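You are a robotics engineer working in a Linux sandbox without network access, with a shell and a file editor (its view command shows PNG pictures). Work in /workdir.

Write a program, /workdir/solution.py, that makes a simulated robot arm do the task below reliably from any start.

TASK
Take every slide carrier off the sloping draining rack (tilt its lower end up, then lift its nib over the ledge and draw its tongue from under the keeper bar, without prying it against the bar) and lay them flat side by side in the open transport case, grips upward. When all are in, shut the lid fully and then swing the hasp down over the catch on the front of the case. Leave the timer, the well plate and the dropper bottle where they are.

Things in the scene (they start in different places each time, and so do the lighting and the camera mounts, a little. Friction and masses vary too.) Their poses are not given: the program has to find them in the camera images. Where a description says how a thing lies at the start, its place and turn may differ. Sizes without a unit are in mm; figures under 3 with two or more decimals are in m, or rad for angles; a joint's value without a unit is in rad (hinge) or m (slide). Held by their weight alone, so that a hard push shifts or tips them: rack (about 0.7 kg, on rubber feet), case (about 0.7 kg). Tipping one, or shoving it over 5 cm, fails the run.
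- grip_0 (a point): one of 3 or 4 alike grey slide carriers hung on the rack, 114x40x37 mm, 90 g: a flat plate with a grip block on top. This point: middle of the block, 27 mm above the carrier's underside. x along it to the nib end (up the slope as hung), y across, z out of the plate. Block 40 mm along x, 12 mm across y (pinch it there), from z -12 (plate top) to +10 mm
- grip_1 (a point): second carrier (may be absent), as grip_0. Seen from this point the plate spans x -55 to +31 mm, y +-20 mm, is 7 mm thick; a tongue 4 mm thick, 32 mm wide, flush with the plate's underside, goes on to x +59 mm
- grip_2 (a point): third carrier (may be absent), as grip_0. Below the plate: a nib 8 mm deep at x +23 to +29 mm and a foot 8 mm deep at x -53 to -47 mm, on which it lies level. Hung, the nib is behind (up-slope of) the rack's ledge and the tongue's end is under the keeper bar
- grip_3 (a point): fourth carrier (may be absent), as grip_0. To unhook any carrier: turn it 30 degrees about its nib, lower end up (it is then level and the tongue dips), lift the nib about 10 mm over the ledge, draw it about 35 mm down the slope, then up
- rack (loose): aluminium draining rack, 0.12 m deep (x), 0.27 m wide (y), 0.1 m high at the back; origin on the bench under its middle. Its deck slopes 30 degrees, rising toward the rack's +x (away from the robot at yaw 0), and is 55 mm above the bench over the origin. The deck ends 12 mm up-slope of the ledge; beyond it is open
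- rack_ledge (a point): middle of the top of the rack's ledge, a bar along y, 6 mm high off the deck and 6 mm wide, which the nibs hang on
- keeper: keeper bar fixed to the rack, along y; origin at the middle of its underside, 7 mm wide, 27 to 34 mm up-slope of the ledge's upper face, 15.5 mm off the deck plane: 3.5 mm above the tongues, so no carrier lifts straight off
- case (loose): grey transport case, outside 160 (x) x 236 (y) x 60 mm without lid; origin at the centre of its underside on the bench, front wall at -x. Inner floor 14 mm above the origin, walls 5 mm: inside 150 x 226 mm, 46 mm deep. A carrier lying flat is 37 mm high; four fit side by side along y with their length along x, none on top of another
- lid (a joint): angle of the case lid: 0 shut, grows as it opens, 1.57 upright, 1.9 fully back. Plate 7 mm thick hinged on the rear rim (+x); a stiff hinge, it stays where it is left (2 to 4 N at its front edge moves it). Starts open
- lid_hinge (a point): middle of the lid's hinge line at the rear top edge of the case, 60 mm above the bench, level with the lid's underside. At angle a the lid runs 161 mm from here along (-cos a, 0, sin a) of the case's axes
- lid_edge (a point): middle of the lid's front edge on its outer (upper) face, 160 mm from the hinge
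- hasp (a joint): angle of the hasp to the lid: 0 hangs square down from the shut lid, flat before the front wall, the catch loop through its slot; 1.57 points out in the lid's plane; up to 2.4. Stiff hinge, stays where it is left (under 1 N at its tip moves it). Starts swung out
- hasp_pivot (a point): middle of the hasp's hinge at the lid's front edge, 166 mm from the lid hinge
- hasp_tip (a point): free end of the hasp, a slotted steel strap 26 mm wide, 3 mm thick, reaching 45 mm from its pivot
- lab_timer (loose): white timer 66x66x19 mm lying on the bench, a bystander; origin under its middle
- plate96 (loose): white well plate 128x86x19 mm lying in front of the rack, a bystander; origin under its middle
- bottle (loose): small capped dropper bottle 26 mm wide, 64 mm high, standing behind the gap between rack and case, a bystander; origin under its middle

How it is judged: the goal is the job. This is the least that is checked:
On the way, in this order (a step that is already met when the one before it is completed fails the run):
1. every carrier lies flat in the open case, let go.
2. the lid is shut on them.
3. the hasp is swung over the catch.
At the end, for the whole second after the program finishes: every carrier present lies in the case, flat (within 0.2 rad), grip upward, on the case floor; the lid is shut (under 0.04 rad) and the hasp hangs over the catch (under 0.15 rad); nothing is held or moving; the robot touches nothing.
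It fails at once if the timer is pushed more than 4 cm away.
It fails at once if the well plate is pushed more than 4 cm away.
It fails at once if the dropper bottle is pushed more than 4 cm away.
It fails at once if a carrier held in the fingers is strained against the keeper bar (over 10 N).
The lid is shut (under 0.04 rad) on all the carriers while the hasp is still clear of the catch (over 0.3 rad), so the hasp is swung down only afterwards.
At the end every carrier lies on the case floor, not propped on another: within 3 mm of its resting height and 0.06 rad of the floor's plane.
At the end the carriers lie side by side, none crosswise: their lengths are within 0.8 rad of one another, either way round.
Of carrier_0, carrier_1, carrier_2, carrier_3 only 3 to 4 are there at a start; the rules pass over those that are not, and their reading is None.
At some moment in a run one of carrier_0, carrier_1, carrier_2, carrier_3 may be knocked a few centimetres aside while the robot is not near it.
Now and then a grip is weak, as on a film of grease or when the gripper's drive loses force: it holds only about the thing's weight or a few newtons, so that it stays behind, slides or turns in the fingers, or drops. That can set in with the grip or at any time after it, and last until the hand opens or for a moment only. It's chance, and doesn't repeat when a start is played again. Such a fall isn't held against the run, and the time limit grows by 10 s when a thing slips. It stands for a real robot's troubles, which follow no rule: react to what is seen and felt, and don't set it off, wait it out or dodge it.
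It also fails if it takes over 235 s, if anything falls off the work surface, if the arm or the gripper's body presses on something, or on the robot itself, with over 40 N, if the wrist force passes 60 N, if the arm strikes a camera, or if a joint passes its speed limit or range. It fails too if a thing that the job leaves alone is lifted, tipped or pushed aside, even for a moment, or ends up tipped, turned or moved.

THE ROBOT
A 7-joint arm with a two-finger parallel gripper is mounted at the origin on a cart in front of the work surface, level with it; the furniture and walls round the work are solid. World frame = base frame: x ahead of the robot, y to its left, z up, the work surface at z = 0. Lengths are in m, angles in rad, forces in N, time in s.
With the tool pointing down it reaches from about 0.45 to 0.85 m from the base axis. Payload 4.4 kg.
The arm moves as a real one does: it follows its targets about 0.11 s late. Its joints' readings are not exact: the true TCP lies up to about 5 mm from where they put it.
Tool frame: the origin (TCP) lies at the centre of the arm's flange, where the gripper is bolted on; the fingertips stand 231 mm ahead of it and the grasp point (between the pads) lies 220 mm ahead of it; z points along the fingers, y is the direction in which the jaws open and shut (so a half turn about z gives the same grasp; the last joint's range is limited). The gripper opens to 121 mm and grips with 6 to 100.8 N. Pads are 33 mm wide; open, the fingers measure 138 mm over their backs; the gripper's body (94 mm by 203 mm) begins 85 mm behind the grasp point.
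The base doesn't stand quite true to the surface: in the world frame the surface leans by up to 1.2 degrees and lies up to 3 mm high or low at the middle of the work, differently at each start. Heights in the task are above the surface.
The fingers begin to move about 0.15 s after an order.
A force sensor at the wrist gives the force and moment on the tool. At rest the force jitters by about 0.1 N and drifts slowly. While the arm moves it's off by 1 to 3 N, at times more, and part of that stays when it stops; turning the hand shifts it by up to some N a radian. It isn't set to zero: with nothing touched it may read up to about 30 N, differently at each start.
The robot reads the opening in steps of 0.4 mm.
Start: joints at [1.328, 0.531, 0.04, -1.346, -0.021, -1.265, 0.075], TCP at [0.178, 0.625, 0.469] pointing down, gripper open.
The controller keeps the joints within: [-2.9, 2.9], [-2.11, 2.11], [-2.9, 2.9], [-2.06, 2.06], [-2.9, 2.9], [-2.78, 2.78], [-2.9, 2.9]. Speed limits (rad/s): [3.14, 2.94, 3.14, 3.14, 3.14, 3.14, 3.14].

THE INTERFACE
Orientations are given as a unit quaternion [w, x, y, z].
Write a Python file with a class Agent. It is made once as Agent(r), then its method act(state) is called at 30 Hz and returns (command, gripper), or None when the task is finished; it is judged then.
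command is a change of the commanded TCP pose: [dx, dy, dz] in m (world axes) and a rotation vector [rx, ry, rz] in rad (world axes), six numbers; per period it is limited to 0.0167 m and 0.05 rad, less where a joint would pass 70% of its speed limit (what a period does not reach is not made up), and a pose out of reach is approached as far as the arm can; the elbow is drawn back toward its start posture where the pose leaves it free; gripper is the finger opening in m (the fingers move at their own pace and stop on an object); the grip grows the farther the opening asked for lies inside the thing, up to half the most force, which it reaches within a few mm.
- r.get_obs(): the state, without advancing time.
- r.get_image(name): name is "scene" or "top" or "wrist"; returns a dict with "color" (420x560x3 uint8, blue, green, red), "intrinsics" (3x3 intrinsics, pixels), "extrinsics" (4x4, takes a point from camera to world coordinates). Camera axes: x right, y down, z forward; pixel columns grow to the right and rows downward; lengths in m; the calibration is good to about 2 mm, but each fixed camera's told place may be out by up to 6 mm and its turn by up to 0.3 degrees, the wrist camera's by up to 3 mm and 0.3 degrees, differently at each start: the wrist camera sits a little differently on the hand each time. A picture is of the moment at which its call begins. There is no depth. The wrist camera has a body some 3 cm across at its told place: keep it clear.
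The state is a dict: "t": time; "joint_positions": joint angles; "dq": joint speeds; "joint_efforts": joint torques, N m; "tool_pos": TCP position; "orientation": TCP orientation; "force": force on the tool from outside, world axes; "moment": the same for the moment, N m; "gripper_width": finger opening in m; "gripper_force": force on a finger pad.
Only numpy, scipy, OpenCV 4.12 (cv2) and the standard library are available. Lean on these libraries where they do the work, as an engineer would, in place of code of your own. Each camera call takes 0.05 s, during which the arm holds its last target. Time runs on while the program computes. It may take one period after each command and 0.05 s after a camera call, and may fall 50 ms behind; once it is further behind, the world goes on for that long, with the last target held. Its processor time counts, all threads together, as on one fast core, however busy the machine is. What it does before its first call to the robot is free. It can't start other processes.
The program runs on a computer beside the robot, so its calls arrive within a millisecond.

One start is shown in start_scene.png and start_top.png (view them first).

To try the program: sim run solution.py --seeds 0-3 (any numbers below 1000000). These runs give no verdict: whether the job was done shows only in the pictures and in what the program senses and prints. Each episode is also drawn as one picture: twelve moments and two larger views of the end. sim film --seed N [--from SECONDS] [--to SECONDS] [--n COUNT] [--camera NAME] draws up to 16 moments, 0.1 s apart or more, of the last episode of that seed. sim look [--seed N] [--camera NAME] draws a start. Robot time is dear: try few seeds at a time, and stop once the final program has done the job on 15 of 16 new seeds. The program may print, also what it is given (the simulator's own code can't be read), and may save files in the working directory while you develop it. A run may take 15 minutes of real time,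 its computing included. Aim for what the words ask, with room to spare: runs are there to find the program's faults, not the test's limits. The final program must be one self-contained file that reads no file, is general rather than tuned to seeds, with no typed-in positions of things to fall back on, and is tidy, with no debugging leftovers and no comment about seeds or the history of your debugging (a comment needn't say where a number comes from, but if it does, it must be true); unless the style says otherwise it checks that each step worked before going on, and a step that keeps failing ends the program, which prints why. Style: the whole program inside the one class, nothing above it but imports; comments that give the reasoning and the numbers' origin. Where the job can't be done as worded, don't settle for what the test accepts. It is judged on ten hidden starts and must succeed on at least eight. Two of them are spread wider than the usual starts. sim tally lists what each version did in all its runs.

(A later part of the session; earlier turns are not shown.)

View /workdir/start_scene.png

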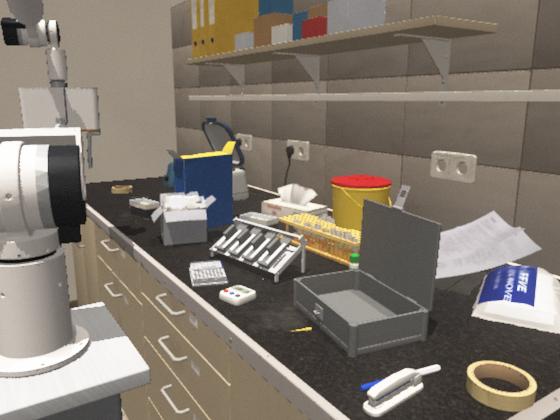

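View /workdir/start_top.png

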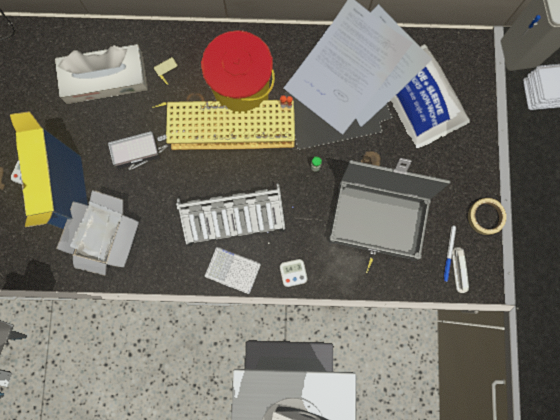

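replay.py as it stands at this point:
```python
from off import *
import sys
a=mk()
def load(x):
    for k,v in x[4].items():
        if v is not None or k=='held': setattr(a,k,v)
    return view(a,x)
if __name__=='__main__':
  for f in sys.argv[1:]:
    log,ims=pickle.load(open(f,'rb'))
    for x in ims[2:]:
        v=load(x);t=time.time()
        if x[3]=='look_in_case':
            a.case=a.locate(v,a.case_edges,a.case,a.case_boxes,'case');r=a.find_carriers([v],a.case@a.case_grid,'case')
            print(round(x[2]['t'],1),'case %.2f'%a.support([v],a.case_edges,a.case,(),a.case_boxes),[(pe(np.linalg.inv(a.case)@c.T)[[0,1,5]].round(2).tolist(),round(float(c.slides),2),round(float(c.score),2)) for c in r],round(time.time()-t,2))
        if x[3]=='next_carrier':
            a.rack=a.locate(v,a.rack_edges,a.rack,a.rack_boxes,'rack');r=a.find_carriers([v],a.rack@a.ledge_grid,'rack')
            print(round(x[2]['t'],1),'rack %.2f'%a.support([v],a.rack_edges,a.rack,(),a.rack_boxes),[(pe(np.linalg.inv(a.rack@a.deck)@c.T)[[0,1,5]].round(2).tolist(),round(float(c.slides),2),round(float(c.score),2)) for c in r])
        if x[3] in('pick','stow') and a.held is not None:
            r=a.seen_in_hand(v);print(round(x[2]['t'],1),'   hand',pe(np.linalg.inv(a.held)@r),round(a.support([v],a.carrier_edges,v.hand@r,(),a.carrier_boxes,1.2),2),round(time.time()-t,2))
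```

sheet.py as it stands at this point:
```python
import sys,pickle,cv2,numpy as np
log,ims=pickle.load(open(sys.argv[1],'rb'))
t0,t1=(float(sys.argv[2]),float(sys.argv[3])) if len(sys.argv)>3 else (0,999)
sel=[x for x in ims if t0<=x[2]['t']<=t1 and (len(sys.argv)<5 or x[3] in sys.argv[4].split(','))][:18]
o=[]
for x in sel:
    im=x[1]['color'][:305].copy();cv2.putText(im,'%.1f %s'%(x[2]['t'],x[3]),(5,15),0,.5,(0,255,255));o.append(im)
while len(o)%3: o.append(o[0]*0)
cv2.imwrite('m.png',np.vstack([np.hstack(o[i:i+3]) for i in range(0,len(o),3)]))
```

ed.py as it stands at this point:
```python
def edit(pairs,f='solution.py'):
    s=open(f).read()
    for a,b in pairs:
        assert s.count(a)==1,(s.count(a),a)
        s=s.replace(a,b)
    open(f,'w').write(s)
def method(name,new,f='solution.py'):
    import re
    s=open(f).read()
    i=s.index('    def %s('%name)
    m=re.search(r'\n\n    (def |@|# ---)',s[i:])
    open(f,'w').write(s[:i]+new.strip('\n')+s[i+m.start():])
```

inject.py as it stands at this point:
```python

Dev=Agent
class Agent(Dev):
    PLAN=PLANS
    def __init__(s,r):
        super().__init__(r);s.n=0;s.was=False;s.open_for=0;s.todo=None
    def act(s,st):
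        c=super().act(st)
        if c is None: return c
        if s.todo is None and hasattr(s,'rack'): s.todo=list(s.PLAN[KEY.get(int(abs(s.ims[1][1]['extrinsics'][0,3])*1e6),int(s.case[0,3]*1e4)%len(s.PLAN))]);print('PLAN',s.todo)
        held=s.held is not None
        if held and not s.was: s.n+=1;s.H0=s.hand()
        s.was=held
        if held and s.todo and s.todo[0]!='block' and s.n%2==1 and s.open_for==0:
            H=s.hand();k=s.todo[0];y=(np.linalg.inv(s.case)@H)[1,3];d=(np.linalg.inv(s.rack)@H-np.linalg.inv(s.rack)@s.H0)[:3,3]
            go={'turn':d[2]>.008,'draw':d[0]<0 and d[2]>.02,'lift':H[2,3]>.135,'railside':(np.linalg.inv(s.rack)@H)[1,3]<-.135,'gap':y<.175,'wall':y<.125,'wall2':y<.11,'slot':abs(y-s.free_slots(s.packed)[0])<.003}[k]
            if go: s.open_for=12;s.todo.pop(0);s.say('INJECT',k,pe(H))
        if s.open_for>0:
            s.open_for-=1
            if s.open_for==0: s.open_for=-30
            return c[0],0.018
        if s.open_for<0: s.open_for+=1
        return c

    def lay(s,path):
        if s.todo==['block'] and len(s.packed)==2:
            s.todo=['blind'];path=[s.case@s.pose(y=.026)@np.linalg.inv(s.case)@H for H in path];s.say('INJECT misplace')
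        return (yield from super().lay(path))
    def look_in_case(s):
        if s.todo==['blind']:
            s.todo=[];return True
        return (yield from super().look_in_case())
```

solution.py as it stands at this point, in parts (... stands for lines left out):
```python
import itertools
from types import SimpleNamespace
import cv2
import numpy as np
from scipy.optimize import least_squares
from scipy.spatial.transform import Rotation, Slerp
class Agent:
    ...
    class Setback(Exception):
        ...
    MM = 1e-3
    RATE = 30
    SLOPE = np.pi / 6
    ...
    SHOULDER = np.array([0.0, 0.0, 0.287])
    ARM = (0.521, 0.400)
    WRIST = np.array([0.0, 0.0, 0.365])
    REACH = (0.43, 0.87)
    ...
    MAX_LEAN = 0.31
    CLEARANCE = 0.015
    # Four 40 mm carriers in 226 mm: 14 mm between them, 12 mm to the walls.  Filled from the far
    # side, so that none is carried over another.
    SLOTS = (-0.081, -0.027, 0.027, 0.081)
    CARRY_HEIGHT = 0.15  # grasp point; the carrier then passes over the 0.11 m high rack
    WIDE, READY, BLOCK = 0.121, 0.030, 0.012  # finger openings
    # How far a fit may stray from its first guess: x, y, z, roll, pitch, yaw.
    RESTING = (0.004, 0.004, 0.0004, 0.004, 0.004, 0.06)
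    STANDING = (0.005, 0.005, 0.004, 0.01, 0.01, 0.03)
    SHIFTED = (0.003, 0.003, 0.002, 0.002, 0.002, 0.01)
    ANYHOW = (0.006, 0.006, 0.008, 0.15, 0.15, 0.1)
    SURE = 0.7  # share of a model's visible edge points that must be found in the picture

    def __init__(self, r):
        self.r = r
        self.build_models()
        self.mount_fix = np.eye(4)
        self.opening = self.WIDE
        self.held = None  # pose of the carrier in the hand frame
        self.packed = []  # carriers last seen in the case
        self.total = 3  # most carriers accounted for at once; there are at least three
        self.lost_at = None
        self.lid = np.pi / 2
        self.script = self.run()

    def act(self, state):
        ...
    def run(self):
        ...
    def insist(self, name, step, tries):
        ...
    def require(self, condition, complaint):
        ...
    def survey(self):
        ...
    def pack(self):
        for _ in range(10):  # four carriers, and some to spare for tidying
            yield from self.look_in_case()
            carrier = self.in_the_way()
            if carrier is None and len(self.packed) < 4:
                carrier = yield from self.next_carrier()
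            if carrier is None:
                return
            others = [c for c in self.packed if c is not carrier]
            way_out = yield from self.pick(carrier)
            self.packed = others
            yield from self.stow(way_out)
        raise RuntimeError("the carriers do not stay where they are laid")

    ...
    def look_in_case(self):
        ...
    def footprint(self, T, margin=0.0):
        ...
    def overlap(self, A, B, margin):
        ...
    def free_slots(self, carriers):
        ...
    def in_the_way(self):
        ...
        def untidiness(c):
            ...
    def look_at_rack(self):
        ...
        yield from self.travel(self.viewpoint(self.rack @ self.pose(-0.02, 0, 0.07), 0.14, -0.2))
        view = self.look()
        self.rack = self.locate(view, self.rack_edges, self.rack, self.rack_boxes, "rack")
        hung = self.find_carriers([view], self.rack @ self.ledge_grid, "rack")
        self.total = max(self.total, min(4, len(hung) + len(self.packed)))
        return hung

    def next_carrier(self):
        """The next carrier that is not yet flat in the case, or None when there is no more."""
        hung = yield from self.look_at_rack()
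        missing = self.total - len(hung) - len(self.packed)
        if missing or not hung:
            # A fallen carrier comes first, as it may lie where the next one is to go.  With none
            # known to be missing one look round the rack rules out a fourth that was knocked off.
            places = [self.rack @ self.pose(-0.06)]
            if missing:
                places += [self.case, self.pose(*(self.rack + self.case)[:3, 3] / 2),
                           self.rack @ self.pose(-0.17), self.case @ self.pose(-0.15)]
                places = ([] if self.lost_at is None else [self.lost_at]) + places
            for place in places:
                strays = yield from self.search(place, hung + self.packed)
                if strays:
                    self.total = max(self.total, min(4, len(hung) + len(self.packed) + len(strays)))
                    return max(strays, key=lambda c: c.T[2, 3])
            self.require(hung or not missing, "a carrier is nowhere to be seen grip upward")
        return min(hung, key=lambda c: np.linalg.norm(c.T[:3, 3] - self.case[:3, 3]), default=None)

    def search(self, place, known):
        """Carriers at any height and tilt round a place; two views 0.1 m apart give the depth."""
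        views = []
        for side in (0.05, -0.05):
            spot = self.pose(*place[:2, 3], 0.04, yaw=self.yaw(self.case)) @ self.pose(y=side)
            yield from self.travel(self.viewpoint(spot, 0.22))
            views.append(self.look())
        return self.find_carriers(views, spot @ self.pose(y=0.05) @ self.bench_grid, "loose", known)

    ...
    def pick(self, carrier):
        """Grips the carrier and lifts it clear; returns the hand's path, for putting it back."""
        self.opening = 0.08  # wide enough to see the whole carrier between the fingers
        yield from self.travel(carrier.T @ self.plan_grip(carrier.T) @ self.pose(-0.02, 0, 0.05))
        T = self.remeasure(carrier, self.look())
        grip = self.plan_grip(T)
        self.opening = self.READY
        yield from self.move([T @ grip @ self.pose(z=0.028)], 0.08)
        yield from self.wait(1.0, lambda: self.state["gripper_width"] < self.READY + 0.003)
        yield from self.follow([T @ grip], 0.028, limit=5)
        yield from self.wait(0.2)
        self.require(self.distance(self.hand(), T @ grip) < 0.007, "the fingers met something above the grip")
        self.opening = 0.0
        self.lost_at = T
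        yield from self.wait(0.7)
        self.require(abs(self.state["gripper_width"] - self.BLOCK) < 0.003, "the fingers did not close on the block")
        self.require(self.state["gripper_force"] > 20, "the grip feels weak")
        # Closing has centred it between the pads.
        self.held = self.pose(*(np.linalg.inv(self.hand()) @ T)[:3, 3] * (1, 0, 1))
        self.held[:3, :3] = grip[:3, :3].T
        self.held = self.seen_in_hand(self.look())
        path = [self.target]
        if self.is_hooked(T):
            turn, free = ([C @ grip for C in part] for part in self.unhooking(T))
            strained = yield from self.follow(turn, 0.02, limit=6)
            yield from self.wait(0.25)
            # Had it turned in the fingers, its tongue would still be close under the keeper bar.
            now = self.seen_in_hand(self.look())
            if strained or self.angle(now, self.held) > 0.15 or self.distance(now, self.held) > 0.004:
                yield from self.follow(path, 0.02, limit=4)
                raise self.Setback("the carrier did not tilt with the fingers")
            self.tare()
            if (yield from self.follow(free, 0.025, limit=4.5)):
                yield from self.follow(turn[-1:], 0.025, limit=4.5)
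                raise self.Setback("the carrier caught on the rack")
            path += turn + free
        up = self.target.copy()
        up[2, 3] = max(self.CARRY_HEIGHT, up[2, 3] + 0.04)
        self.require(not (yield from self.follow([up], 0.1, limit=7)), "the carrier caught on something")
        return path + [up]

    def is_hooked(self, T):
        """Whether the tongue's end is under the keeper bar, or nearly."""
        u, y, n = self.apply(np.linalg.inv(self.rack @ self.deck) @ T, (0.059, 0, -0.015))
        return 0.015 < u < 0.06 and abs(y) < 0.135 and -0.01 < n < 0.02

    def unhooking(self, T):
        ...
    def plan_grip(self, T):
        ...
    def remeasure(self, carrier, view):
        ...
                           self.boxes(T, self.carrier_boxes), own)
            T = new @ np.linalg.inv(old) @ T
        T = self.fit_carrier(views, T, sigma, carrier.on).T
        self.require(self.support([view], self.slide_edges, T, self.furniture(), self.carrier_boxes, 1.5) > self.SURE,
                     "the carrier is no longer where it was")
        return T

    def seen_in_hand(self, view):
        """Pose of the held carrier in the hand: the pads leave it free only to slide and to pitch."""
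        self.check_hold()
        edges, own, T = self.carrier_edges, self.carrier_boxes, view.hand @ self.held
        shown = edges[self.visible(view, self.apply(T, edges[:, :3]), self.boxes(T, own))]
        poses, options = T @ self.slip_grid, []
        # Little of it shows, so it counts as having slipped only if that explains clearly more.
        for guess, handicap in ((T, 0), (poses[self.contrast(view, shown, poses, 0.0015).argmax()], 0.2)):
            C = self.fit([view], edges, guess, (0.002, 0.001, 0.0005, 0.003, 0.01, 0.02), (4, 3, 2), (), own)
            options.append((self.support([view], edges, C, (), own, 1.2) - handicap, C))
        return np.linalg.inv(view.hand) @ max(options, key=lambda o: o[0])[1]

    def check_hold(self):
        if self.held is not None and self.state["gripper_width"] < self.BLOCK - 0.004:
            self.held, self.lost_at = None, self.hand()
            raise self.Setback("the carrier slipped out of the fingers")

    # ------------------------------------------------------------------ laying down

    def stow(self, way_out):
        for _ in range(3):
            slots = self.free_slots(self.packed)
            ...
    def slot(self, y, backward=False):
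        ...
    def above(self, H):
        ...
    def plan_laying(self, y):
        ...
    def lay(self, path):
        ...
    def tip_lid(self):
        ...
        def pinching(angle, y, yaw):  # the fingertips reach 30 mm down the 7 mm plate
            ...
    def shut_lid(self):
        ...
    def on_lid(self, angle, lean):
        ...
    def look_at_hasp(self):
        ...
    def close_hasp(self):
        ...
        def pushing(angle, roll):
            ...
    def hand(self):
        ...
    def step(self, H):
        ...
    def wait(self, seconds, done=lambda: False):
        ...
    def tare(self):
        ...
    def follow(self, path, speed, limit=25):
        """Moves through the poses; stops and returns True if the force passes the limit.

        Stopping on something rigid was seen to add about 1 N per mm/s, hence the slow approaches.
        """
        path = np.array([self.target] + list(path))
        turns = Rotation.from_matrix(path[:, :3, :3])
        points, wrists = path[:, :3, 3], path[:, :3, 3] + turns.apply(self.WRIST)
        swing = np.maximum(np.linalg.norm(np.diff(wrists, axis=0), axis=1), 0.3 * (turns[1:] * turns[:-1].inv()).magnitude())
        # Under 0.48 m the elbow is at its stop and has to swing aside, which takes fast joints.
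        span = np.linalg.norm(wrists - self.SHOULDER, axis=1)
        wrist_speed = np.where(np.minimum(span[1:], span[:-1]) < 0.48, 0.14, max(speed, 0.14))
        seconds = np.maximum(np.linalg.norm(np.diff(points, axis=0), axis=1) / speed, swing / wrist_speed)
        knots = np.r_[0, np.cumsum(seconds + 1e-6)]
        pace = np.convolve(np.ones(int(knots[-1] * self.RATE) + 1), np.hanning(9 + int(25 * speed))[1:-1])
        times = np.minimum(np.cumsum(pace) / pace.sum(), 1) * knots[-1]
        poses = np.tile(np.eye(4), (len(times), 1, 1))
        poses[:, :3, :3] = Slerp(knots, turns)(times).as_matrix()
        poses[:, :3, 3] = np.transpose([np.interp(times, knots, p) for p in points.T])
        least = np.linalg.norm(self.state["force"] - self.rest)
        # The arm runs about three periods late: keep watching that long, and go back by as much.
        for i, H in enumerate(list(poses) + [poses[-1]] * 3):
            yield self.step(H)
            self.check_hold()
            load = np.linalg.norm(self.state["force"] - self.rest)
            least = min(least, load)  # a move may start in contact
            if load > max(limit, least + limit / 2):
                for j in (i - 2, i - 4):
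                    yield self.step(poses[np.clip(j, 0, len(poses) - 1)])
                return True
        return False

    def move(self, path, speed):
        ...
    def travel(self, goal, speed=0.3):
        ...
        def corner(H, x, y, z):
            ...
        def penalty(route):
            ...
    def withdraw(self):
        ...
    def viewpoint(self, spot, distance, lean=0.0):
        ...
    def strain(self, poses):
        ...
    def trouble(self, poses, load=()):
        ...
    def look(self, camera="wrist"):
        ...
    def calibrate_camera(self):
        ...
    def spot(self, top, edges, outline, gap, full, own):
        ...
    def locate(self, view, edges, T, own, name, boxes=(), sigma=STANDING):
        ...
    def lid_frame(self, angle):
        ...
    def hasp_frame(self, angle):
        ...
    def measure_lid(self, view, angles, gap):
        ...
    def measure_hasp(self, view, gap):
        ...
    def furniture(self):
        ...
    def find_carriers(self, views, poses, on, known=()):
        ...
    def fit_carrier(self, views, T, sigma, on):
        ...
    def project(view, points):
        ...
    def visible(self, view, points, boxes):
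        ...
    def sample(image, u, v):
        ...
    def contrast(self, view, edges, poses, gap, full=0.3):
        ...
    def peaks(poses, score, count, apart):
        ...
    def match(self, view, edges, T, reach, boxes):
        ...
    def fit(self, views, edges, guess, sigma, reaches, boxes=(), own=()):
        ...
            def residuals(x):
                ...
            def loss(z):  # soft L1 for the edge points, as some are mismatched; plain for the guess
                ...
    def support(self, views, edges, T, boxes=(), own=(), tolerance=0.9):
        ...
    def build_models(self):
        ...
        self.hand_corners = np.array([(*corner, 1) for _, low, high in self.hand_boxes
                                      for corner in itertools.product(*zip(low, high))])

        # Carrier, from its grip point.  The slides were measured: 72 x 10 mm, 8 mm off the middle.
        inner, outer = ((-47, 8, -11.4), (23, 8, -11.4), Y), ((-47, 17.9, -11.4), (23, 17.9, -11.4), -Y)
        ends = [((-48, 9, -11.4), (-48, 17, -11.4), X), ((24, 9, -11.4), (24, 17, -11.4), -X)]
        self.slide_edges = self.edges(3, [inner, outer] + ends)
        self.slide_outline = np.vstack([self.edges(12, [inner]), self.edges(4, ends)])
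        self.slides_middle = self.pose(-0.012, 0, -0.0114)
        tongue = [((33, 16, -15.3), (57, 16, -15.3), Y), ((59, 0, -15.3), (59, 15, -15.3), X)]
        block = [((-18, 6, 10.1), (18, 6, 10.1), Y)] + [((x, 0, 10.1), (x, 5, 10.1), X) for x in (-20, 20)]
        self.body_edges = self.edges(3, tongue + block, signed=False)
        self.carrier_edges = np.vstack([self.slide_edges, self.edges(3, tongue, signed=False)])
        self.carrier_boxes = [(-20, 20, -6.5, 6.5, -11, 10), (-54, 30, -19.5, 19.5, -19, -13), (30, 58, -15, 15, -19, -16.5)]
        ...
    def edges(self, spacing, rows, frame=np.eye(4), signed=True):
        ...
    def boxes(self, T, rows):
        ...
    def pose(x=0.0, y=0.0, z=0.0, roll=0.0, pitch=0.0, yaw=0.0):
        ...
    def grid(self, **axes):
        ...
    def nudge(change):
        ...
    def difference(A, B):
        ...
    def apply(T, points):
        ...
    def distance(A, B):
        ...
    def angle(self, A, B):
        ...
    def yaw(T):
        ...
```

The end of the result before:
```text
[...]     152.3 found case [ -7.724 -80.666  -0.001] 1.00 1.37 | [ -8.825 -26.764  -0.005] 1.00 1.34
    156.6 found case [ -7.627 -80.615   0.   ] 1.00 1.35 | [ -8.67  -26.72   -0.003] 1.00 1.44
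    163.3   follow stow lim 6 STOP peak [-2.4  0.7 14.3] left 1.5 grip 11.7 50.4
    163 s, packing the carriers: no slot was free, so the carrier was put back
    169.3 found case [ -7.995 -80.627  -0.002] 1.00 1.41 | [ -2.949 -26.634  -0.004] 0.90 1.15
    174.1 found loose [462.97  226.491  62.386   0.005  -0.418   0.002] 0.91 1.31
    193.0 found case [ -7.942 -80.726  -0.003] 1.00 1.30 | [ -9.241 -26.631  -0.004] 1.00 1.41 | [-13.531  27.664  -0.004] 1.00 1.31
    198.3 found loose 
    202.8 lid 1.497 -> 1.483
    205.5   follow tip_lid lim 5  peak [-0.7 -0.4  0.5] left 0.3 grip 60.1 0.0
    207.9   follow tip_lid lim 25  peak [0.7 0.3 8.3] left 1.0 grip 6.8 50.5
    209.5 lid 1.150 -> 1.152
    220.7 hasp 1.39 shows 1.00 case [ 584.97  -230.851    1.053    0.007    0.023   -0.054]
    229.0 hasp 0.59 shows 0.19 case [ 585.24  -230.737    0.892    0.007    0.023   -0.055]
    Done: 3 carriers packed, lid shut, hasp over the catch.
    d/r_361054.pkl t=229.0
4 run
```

```bash
cd /workdir; cp d/r_361054.pkl d/inj6.pkl; sim film --seed 3 --from 93 --to 102.5 --n 8 --camera wrist; sim film --seed 5 --from 59.6 --to 69 --n 8 --camera wrist; python3 - <<'E'
from replay import *
for f in ('run0','run1','run2','run3','run7','run8','run9','inj1','inj4','inj5','inj6'):
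    log,ims=pickle.load(open(f'd/{f}.pkl','rb'))
    s=[(round(l[0]['t'],1),round(l[0]['gripper_force'])) for i,l in enumerate(log) if l[2]==0 and .010<l[0]['gripper_width']<.0135 and l[0]['gripper_force']<45 and log[i-1][0]['gripper_force']>45 and log[i+2][2]==0]
    print(f,s)
E
python3 sheet.py d/inj6.pkl 125 160
```

View /workdir/m.png

```bash
cd /workdir; python3 -c "
import cv2,numpy as np
cv2.imwrite('m2.png',np.vstack([cv2.imread('pics/part_3_3.png'),cv2.imread('pics/part_4_5.png')]))"; ls pics | tail -8
```

View /workdir/m2.png

```text
picture: /workdir/pics/part_3_3.png
picture: /workdir/pics/part_4_5.png
run0 []
run1 []
run2 []
run3 []
run7 []
run8 [(58.8, 21)]
run9 []
inj1 [(18.4, 0), (49.7, 36), (67.6, 38), (85.3, 0)]
inj4 [(19.8, 0), (35.9, 16), (60.2, 0), (91.5, 0)]
inj5 [(13.5, 16), (31.2, 0), (52.5, 28), (71.4, 0), (101.9, 0), (117.0, 31)]
inj6 [(13.5, 38), (25.7, 42), (64.4, 16), (84.2, 0), (120.6, 0)]
```

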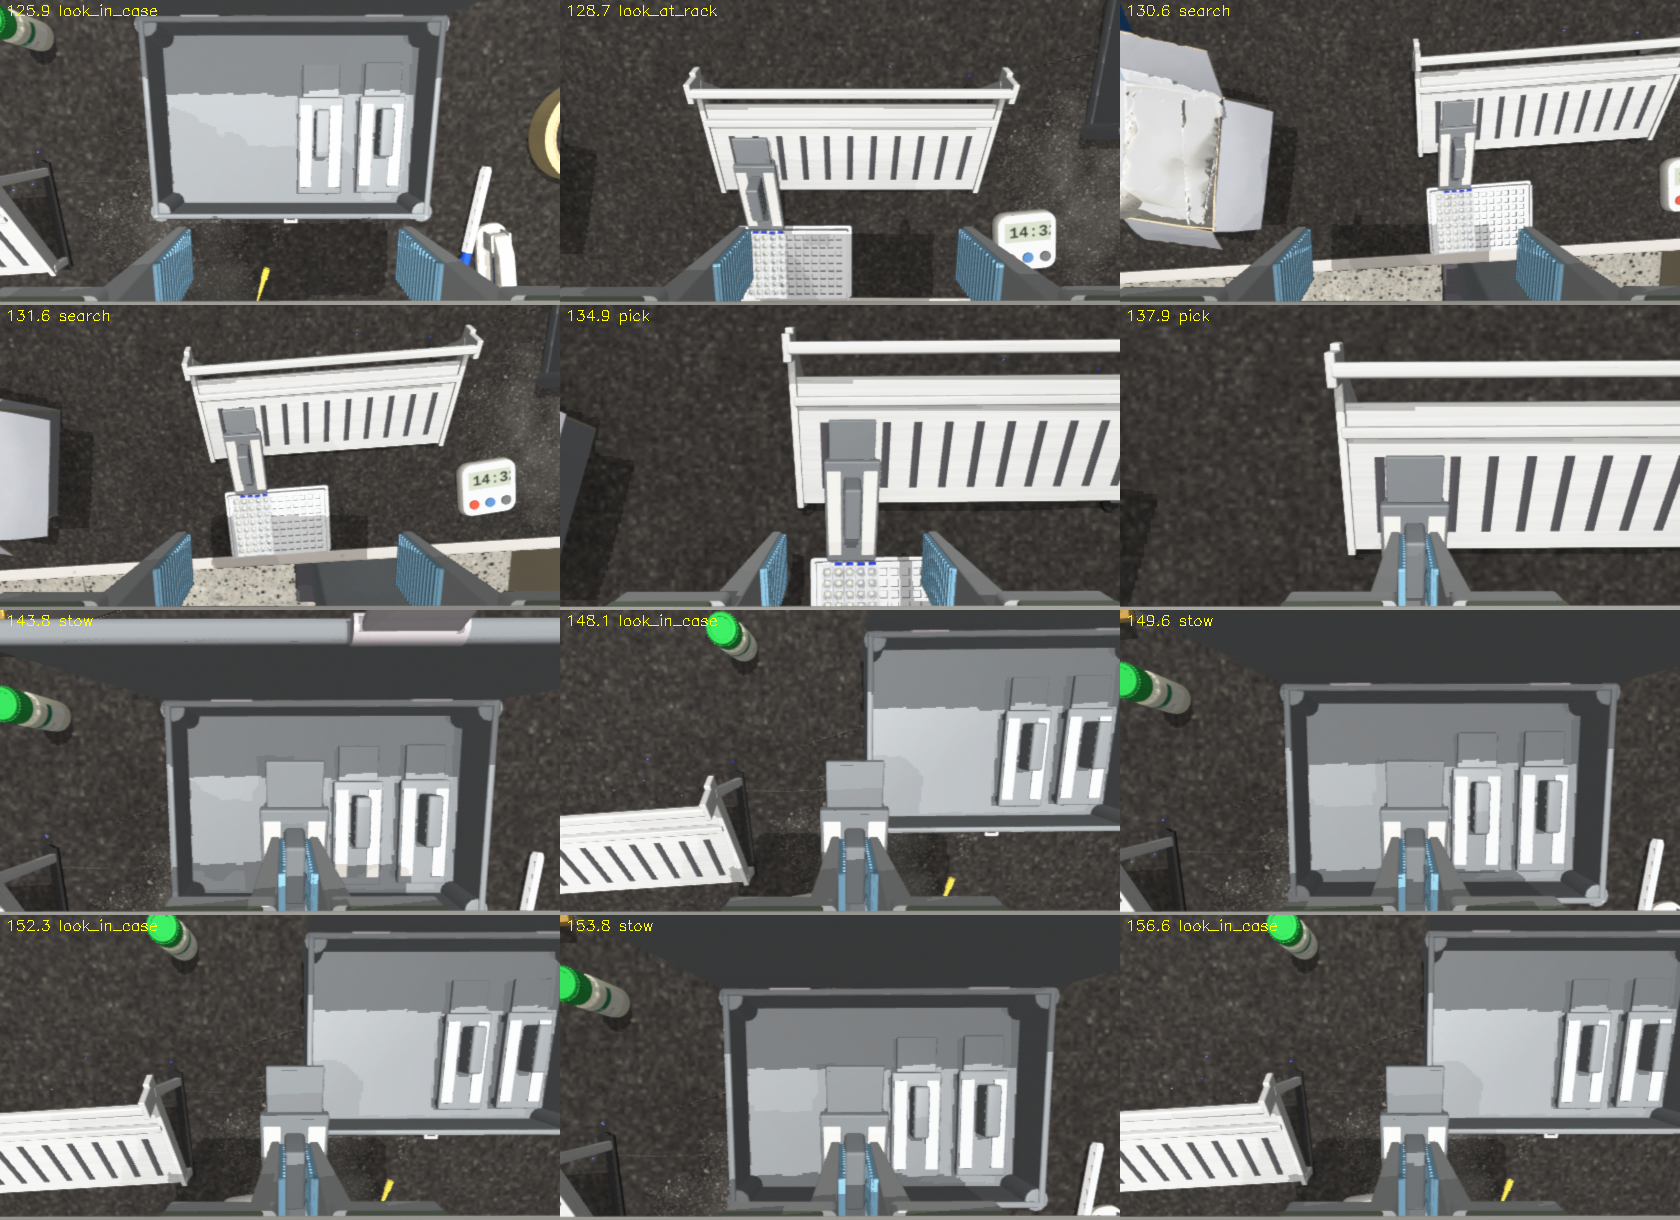

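```text
look_6.png
look_7.png
look_8.png
part_0_6.png
part_1_5.png
part_2_5.png
part_3_3.png
part_4_5.png
```

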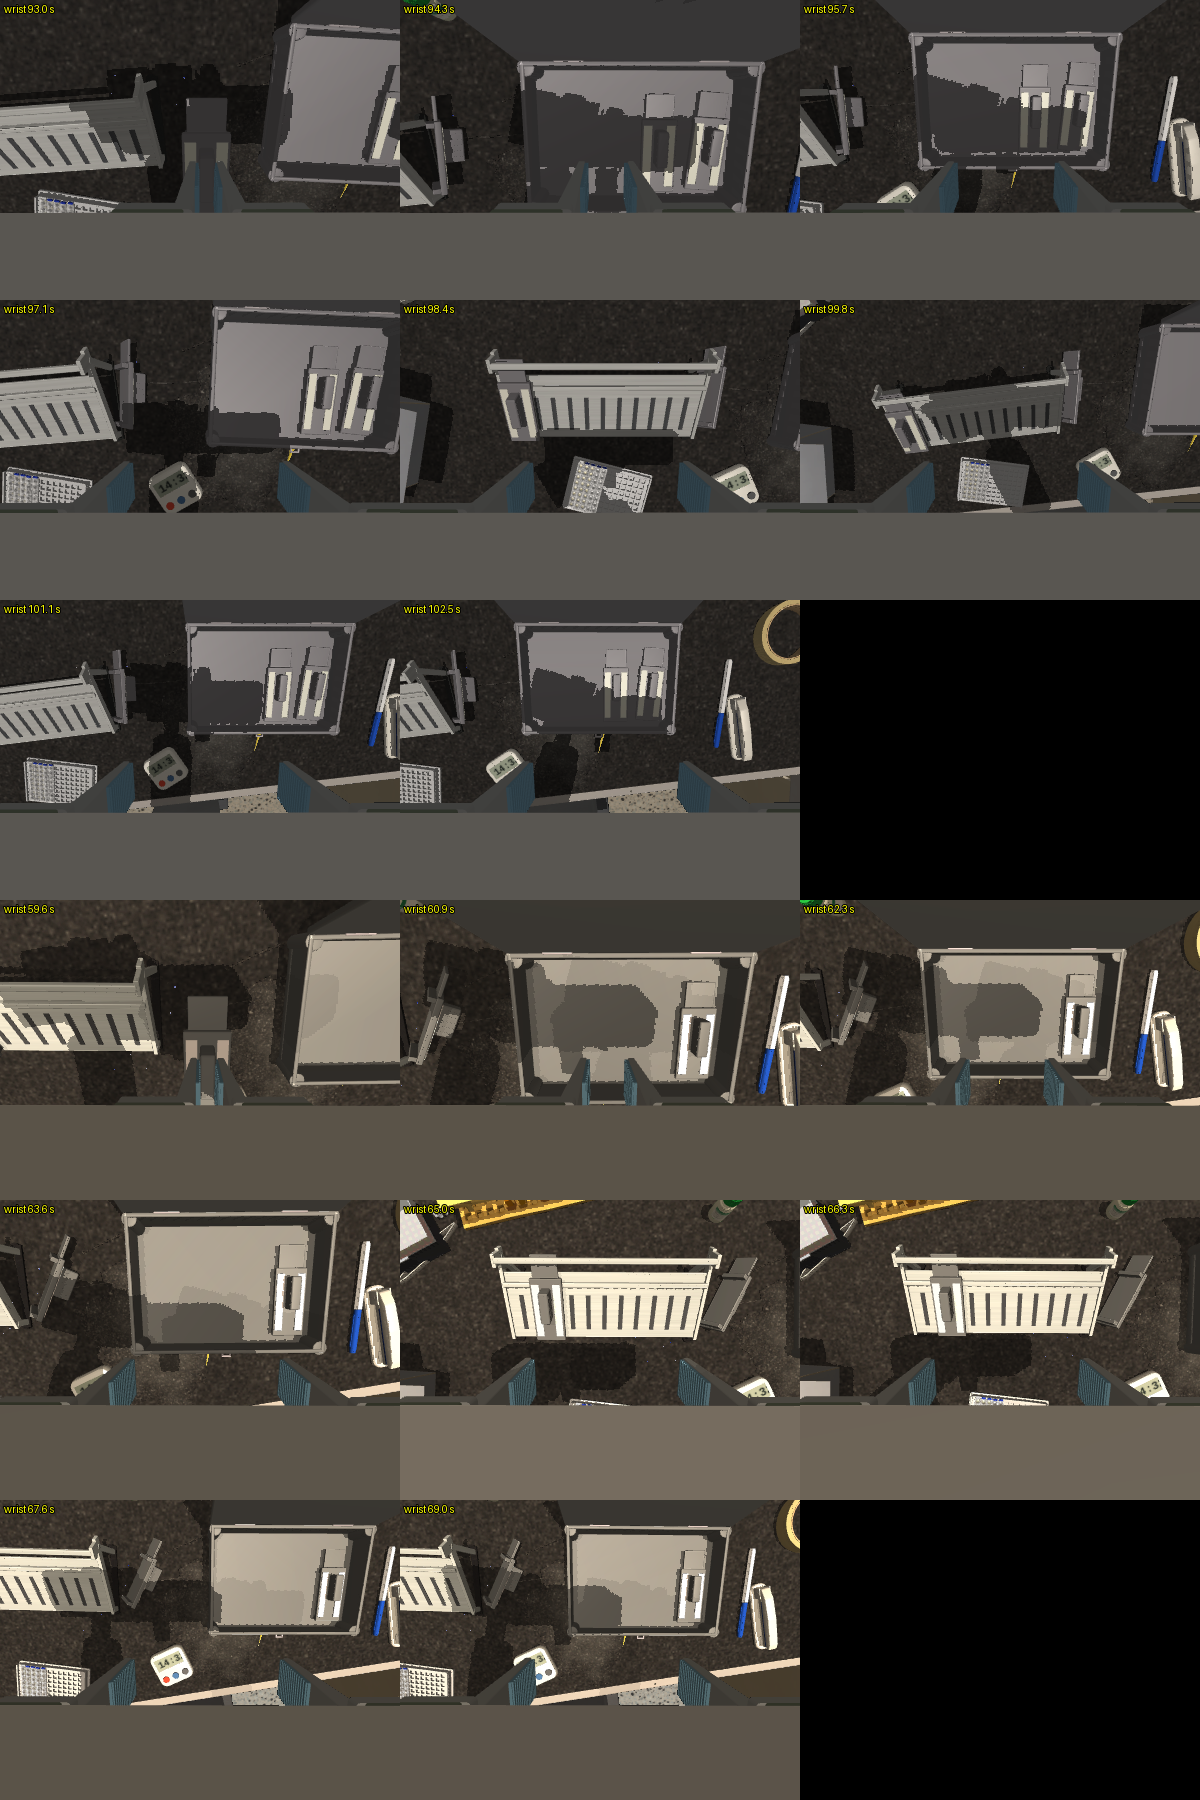

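```bash
cd /workdir; python3 - <<'E'
from replay import *
for f,t in (('inj1',49.7),('inj1',67.6),('inj4',35.9),('inj5',52.5),('inj5',117.0),('inj6',25.7),('inj6',13.5),('inj6',64.4),('inj5',13.5)):
    log,ims=pickle.load(open(f'd/{f}.pkl','rb'))
    L=[l for l in log if t-.3<l[0]['t']<t+4]
    print(f,t,pe(L[9][1])[:3],' '.join('%.0f'%l[0]['gripper_force'] for l in L[::3]))
log,ims=pickle.load(open('d/inj6.pkl','rb'))
for x in ims:
    if x[3]=='stow':
        v=load(x);h=a.held;edges,own,T=a.carrier_edges,a.carrier_boxes,v.hand@h
        C=a.fit([v],edges,T,(0.002,0.001,0.0005,0.003,0.01,0.02),(4,3,2),(),own)
        print(x[2]['t'],pe(h),a.support([v],edges,T,(),own,1.2),a.support([v],edges,C,(),own,1.2),a.support([v],a.slide_edges,C,(),own,1.2),a.match(v,a.slide_edges,C,2,a.boxes(C,own)).seen,a.match(v,edges,C,2,a.boxes(C,own)).seen)
for x in ims:
    if x[2]['t']>190: print(round(x[2]['t'],1),x[3],pe(x[4]['case']))
for l in log[::5]:
    if 205<l[0]['t']<209: print(round(l[0]['t'],1),l[0]['force'].round(1),l[0]['moment'].round(2),round(l[0]['gripper_width']*1e3,1))
E
```

```text
inj1 49.7 [560.472 133.426  78.503] 0 0 50 50 33 32 32 32 32 32 32 32 32 32 32 32 32 32 32 32 32 32 32 32 32 32 32 32 32 32 32 32 32 32 32 32 32 32 32 32 32 32
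inj1 67.6 [ 530.323 -235.443  119.151] 50 50 50 50 9 50 50 50 50 50 50 50 50 50 50 50 50 50 50 50 50 50 50 50 50 50 50 50 50 50 50 50 17 7 7 7 7 7 7 0 0 0 0
inj4 35.9 [549.157 -31.854 131.943] 50 50 50 7 50 50 50 50 50 50 50 50 50 50 50 50 50 50 50 50 50 50 50 50 50 50 50 50 50 50 50 50 50 50 50 50 50 50 50 50 50 50 50
inj5 52.5 [ 485.197 -307.238   87.426] 50 50 50 12 50 50 50 50 50 50 50 50 50 50 50 50 50 50 50 7 7 7 7 7 7 7 0 0 0 0 0 0 0 0 0 0 0 0 0 0 0 0 0
inj5 117.0 [477.068 287.993  32.367] 0 50 50 31 24 24 24 24 24 24 24 24 24 24 24 24 24 24 24 24 24 24 24 24 24 24 24 24 24 24 24 24 24 24 24 24 24 24 24 24 24 24 24
inj6 25.7 [494.642 133.065  82.913] 0 1 50 42 27 27 27 27 27 27 27 27 27 0 0 0 0 0 50 50 50 50 50 50 50 50 50 50 50 50 0 0 0 0 0 0 0 0 0 0 0 0
inj6 13.5 [494.547 103.353  83.249] 0 1 50 38 4 4 4 0 0 0 0 0 0 0 0 0 0 0 0 0 0 0 0 0 0 0 0 0 0 0 0 0 0 0 0 0 0 0 0 0 0 0 0
inj6 64.4 [494.671 174.427  82.515] 0 50 50 16 2 2 2 0 0 0 0 0 0 0 0 0 0 0 0 0 0 0 0 0 0 0 0 0 0 0 0 0 0 0 0 0 0 0 0 0 0 0 0
inj5 13.5 [549.568  91.575  78.884] 0 50 50 16 3 2 2 0 0 0 0 0 0 0 0 0 0 0 0 0 0 0 0 0 0 0 0 0 0 0 0 0 0 0 0 0 0 0 0 0 0 0 0
48.775 [ 6.607  0.017 -4.266 -0.001 -0.223  0.003] 1.0 1.0 1.0 31 57
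102.0583 [ 3.365 -0.282 -8.615 -0.     0.325 -0.   ] 0.9545454545454546 0.9767441860465116 0.8173076923076923 17 43
143.7667 [ 6.132  0.029 -3.783 -0.    -0.152  0.001] 0.5370370370370371 0.5714285714285714 0.7333333333333333 30 56
149.625 [ 1.904  0.152 -6.732 -0.001 -0.498  0.003] 0.7735849056603774 0.7735849056603774 0.7777777777777778 27 53
153.775 [ 1.761  0.131 -7.259 -0.    -0.493  0.001] 0.7735849056603774 0.7647058823529411 0.76 25 51
186.2917 [ 6.123  0.021 -3.861  0.    -0.151 -0.002] 0.5925925925925926 0.5925925925925926 0.7142857142857143 28 54
193.0 look_in_case [ 587.318 -231.327    1.113    0.006    0.023   -0.052]
195.8 look_at_rack [ 587.163 -231.606    0.774    0.007    0.023   -0.052]
197.3 search [ 587.163 -231.606    0.774    0.007    0.023   -0.052]
198.3 search [ 587.163 -231.606    0.774    0.007    0.023   -0.052]
202.8 tip_lid [ 587.163 -231.606    0.774    0.007    0.023   -0.052]
209.5 tip_lid [ 587.163 -231.606    0.774    0.007    0.023   -0.052]
220.7 look_at_hasp [ 587.163 -231.606    0.774    0.007    0.023   -0.052]
229.0 look_at_hasp [ 584.97  -230.851    1.053    0.007    0.023   -0.054]
229.0 act [ 585.24  -230.737    0.892    0.007    0.023   -0.055]
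229.0 act [ 585.24  -230.737    0.892    0.007    0.023   -0.055]
205.1 [-4.6  2.4  0.7] [0.04 0.28 0.06] 60.1
205.2 [-4.9  1.8  0.3] [0.02 0.28 0.08] 60.1
205.4 [-4.9  1.5  0.5] [0.02 0.29 0.09] 60.1
205.6 [-5.1  1.7  0.5] [0.02 0.29 0.08] 60.1
205.8 [-5.   1.7  0.7] [0.03 0.28 0.06] 52.2
205.9 [-5.   1.8  0.7] [0.05 0.29 0.07] 25.7
206.1 [-5.5  1.9  0.5] [0.05 0.23 0.17] 6.8
206.2 [-5.4  1.9  0.3] [-0.01  0.19  0.19] 6.8
206.4 [-5.6  2.   1.5] [0.   0.27 0.19] 6.8
206.6 [-4.7  1.1  7.2] [-0.02  0.69  0.02] 6.8
206.8 [-3.1  0.7 -1.7] [-0.19  0.35  0.07] 6.8
206.9 [-3.4  1.1 -1.9] [-0.16  0.47  0.06] 6.8
207.1 [-2.7  1.5 -2. ] [-0.03  0.59  0.04] 6.8
207.2 [-3.2  2.9 -2.3] [ 0.19  0.63 -0.03] 6.8
207.4 [-2.5  2.6 -1.7] [ 0.19  0.69 -0.03] 6.8
207.6 [-2.8  2.7 -1.7] [ 0.16  0.78 -0.02] 6.8
207.8 [-3.2  2.3 -2.3] [0.14 0.96 0.  ] 6.8
207.9 [-4.2  2.9 -3.2] [ 0.24  1.54 -0.01] 6.8
208.1 [-4.   2.1 -2.9] [ 0.14  1.63 -0.02] 6.8
208.2 [-4.1  2.5 -0. ] [0.12 0.86 0.1 ] 7.6
208.4 [-4.3  1.9  0.3] [0.06 0.84 0.06] 27.2
208.6 [-4.1  1.9  0.3] [0.08 0.82 0.08] 29.9
208.8 [-4.1  2.  -0.1] [0.06 0.81 0.08] 29.9
208.9 [-3.8  1.8 -0.2] [0.07 0.84 0.09] 29.9
```

```bash
cd /workdir; python3 - <<'E'
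from ed import *
method('seen_in_hand','''
    def seen_in_hand(self, view):
        """Pose of the held carrier in the hand: the pads leave it free only to slide and to pitch."""
        self.check_hold()
        edges, own, T = self.carrier_edges, self.carrier_boxes, view.hand @ self.held
        sigma = (0.002, 0.001, 0.0005, 0.003, 0.01, 0.02)
        C = self.fit([view], edges, T, sigma, (4, 3, 2), (), own)
        # The slides' ends lie on its own plate, so they show alike over any ground.  The tongue
        # can vanish against the case floor, and is trusted only once they say it has slipped.
        if self.support([view], self.slide_ends, C, (), own, 1.5) < 0.6:
            shown = edges[self.visible(view, self.apply(T, edges[:, :3]), self.boxes(T, own))]
            poses = T @ self.slip_grid
            score = self.contrast(view, shown, poses, 0.0015) + self.contrast(view, shown[shown[:, 9] > 0], poses, 0.0015)
            slipped = self.fit([view], edges, poses[score.argmax()], sigma, (3, 2), (), own)
            C = max(C, slipped, key=lambda P: sum(self.support([view], e, P, (), own, 1.2) for e in (edges, self.slide_ends)))
        return np.linalg.inv(view.hand) @ C
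''')
method('next_carrier','''
    def next_carrier(self):
        """The next carrier that is not yet flat in the case, or None when there is no more."""
        hung = yield from self.look_at_rack()
        missing = self.total - len(hung) - len(self.packed)
        # A fallen carrier comes first, as it may lie where the next one is to go.  With none known
        # to be missing, one last look round the rack rules out a fourth that was knocked off.
        if not hung or (missing and not self.searched_in_vain):
            places = [self.rack @ self.pose(-0.06)]
            if missing:
                places += [self.case, (self.rack + self.case) / 2, self.rack @ self.pose(-0.17), self.case @ self.pose(-0.15)]
                places = ([] if self.lost_at is None else [self.lost_at]) + places
            for place in places:
                strays = yield from self.search(place[:2, 3], hung + self.packed)
                if strays:
                    self.total = max(self.total, min(4, len(hung) + len(self.packed) + len(strays)))
                    return max(strays, key=lambda c: c.T[2, 3])
            self.searched_in_vain = True
            if missing and not hung:
                raise RuntimeError("a carrier is nowhere to be seen grip upward, so the case is left open")
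        return min(hung, key=lambda c: self.distance(c.T, self.case), default=None)
''')
edit([('*place[:2, 3], 0.04','*place, 0.04'),
('''        self.lost_at = None
''','''        self.lost_at = None  # where a carrier that goes missing was last held
        self.searched_in_vain = False
'''),
('''        self.opening = 0.0
        self.lost_at = T
        yield from self.wait(0.7)
        self.require(abs(self.state["gripper_width"] - self.BLOCK) < 0.003, "the fingers did not close on the block")
        self.require(self.state["gripper_force"] > 20, "the grip feels weak")
''','''        self.lost_at = T
        yield from self.pinch(self.BLOCK)
'''),
('''        self.opening = 0.0
        yield from self.wait(0.8)
        self.require(0.004 < self.state["gripper_width"] < 0.012, "the fingers did not close on the lid")
''','''        yield from self.pinch(0.007)
'''),
('''    def is_hooked(self, T):''','''    def pinch(self, thickness):
        """Closes the fingers, and takes a fresh grip if this one feels weak."""
        for _ in range(3):
            self.opening = 0.0
            yield from self.wait(0.8)
            self.require(abs(self.state["gripper_width"] - thickness) < 0.003, "the fingers did not close on it")
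            if self.state["gripper_force"] > self.FIRM:
                return
            print("%.0f s: the grip feels weak, gripping again" % self.state["t"])
            self.opening = self.READY
            yield from self.wait(0.5)
        raise self.Setback("the grip stays weak")

    def is_hooked(self, T):'''),
('''    # How far a fit may''','''    FIRM = 40  # pad force; a sound grip gives half the gripper's 100 N
    # How far a fit may'''),
('''            if strained or self.angle(now, self.held) > 0.15 or self.distance(now, self.held) > 0.004:
                yield from self.follow(path, 0.02, limit=4)
                raise self.Setback("the carrier did not tilt with the fingers")''','''            slipped = self.angle(now, self.held) > 0.15 or self.distance(now, self.held) > 0.004
            if strained or slipped or self.state["gripper_force"] < self.FIRM:
                yield from self.follow(path, 0.02, limit=4)
                raise self.Setback("the carrier did not tilt freely in a firm grip")'''),
('''        self.slide_outline =''','''        self.slide_ends = self.edges(2, ends)
        self.slide_outline ='''),
('''        span = np.linalg.norm(wrists - self.SHOULDER, axis=1)
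        wrist_speed = np.where(np.minimum(span[1:], span[:-1]) < 0.48, 0.14, max(speed, 0.14))
''','''        span = np.linalg.norm(np.linspace(wrists[:-1], wrists[1:], 5) - self.SHOULDER, axis=2).min(0)
        wrist_speed = np.where(span < 0.48, 0.14, max(speed, 0.14))
'''),
])
edit([("s.todo[0]!='block'","s.todo[0] not in('block','blind')")],'inject.py')
E
cat > t12.py <<'E'
from replay import *
import solution,inspect,textwrap
src=textwrap.dedent(inspect.getsource(Agent.match))
orig=Agent.fit_carrier
for thr in (0.06,0.04):
    ns={};exec(src.replace('> 0.06','> %g'%thr),vars(solution),ns);Agent.match=ns['match']
    good=[];bad=[]
    for f in ('run0','run2','run3','run7','run8','run9','inj1','inj4','inj5','inj6'):
        log,ims=pickle.load(open(f'd/{f}.pkl','rb'));g=[];b=[]
        for x in ims:
            if x[3]=='look_in_case' and x[4]['held'] is None:
                v=load(x);a.case=a.locate(v,a.case_edges,a.case,a.case_boxes,'case');allc=[]
                def fc(s,*k): r=orig(s,*k);allc.append(r);return r
                Agent.fit_carrier=fc
                r=a.find_carriers([v],a.case@a.case_grid,'case');g+=[c.slides for c in r]
                b+=[c.slides for c in allc if all(a.distance(c.T@a.slides_middle,d.T@a.slides_middle)>.033 for d in r)]
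        print(thr,f,len(g),round(min(g),2),round(max(b+[0]),2))
for f in ('run0','run2','run3','run7','run8','run9','inj1','inj4','inj5','inj6'):
    log,ims=pickle.load(open(f'd/{f}.pkl','rb'));o=[]
    for x in ims:
        if x[3] in('pick','stow') and x[4]['held'] is not None:
            v=load(x);r=a.seen_in_hand(v);o.append('%.1f/%.2f/%.1f'%(a.distance(r,a.held)*1e3,a.angle(r,a.held),a.support([v],a.slide_ends,v.hand@r,(),a.carrier_boxes,1.5)))
    print(f,*o)
E
OMP_NUM_THREADS=1 python3 t12.py
```

```text
0.06 run0 6 0.97 0.5
0.06 run2 10 0.86 0.32
0.06 run3 10 0.78 0.51
0.06 run7 6 1.0 0.36
0.06 run8 8 0.94 0.0
0.06 run9 10 0.99 0.51
0.06 inj1 10 0.91 0.41
0.06 inj4 14 0.99 0.31
0.06 inj5 10 0.81 0.42
0.06 inj6 12 0.89 0.35
0.04 run0 6 0.98 0.51
0.04 run2 10 0.86 0.32
0.04 run3 10 0.82 0.54
0.04 run7 6 1.0 0.4
0.04 run8 8 0.94 0.0
0.04 run9 10 0.99 0.53
0.04 inj1 10 0.91 0.42
0.04 inj4 14 0.99 0.3
0.04 inj5 10 0.81 0.42
0.04 inj6 12 0.89 0.4
run0 0.5/0.00/1.0 0.4/0.00/1.0 0.4/0.00/1.0 0.5/0.00/1.0 0.3/0.00/1.0 0.1/0.00/1.0 0.0/0.00/1.0 0.2/0.00/1.0 0.2/0.00/1.0 0.1/0.00/1.0
run2 0.7/0.01/1.0 0.5/0.01/1.0 0.7/0.00/0.9 0.5/0.00/1.0 0.5/0.00/1.0 0.8/0.00/1.0 0.4/0.00/1.0 0.1/0.00/1.0 0.7/0.00/0.8 0.3/0.00/1.0 0.3/0.00/1.0 0.5/0.01/1.0
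run3 0.9/0.00/1.0 0.3/0.00/1.0 0.2/0.00/1.0 0.2/0.00/1.0 1.0/0.00/1.0 0.5/0.00/1.0 0.3/0.00/1.0 0.8/0.00/1.0 0.2/0.00/1.0 0.4/0.00/1.0 0.4/0.00/1.0 0.2/0.00/1.0
run7 0.9/0.00/1.0 0.4/0.00/1.0 0.4/0.00/1.0 0.5/0.00/1.0 0.4/0.00/1.0 0.3/0.00/1.0 0.6/0.00/1.0 0.2/0.00/1.0 0.3/0.00/1.0
run8 0.8/0.00/1.0 0.2/0.00/1.0 0.1/0.00/1.0 0.6/0.00/1.0 0.2/0.00/1.0 0.3/0.01/1.0 0.6/0.00/1.0 0.3/0.00/1.0 0.4/0.01/1.0
run9 0.6/0.00/1.0 0.3/0.00/1.0 0.5/0.00/1.0 0.3/0.00/1.0 0.3/0.00/1.0 0.2/0.00/1.0 0.3/0.00/1.0 0.4/0.00/1.0 0.4/0.00/1.0 0.2/0.00/1.0 0.2/0.00/1.0 0.2/0.00/1.0
inj1 0.8/0.00/1.0 0.6/0.00/1.0 2.0/0.00/1.0 0.4/0.01/1.0 0.6/0.00/1.0 0.3/0.00/1.0 0.6/0.01/1.0 0.2/0.01/1.0 0.4/0.00/1.0 0.1/0.00/1.0 1.0/0.00/1.0 0.5/0.01/1.0
inj4 0.5/0.00/1.0 0.1/0.00/1.0 2.3/0.00/1.0 0.6/0.00/1.0 0.3/0.00/1.0 0.1/0.00/1.0 0.4/0.02/0.6 0.4/0.01/1.0 0.2/0.00/1.0 0.1/0.00/1.0 1.0/0.00/1.0 0.9/0.01/0.0 0.2/0.00/1.0 0.0/0.00/1.0 0.6/0.00/1.0
inj5 0.6/0.00/1.0 0.0/0.00/1.0 1.8/0.00/1.0 0.5/0.00/1.0 0.8/0.00/1.0 0.0/0.00/1.0 0.4/0.01/1.0 0.3/0.01/1.0 0.1/0.00/1.0 0.1/0.00/1.0 1.1/0.00/1.0 0.4/0.01/1.0
inj6 0.7/0.00/1.0 15.0/0.30/1.0 0.8/0.00/1.0 0.3/0.00/1.0 0.4/0.00/1.0 0.6/0.00/1.0 0.2/0.00/1.0 0.9/0.02/1.0 0.3/0.01/1.0 0.5/0.00/1.0 0.2/0.00/1.0 0.8/0.00/1.0 0.6/0.00/1.0 0.5/0.01/0.0 0.5/0.00/0.0 0.8/0.00/1.0 0.5/0.00/1.0
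```

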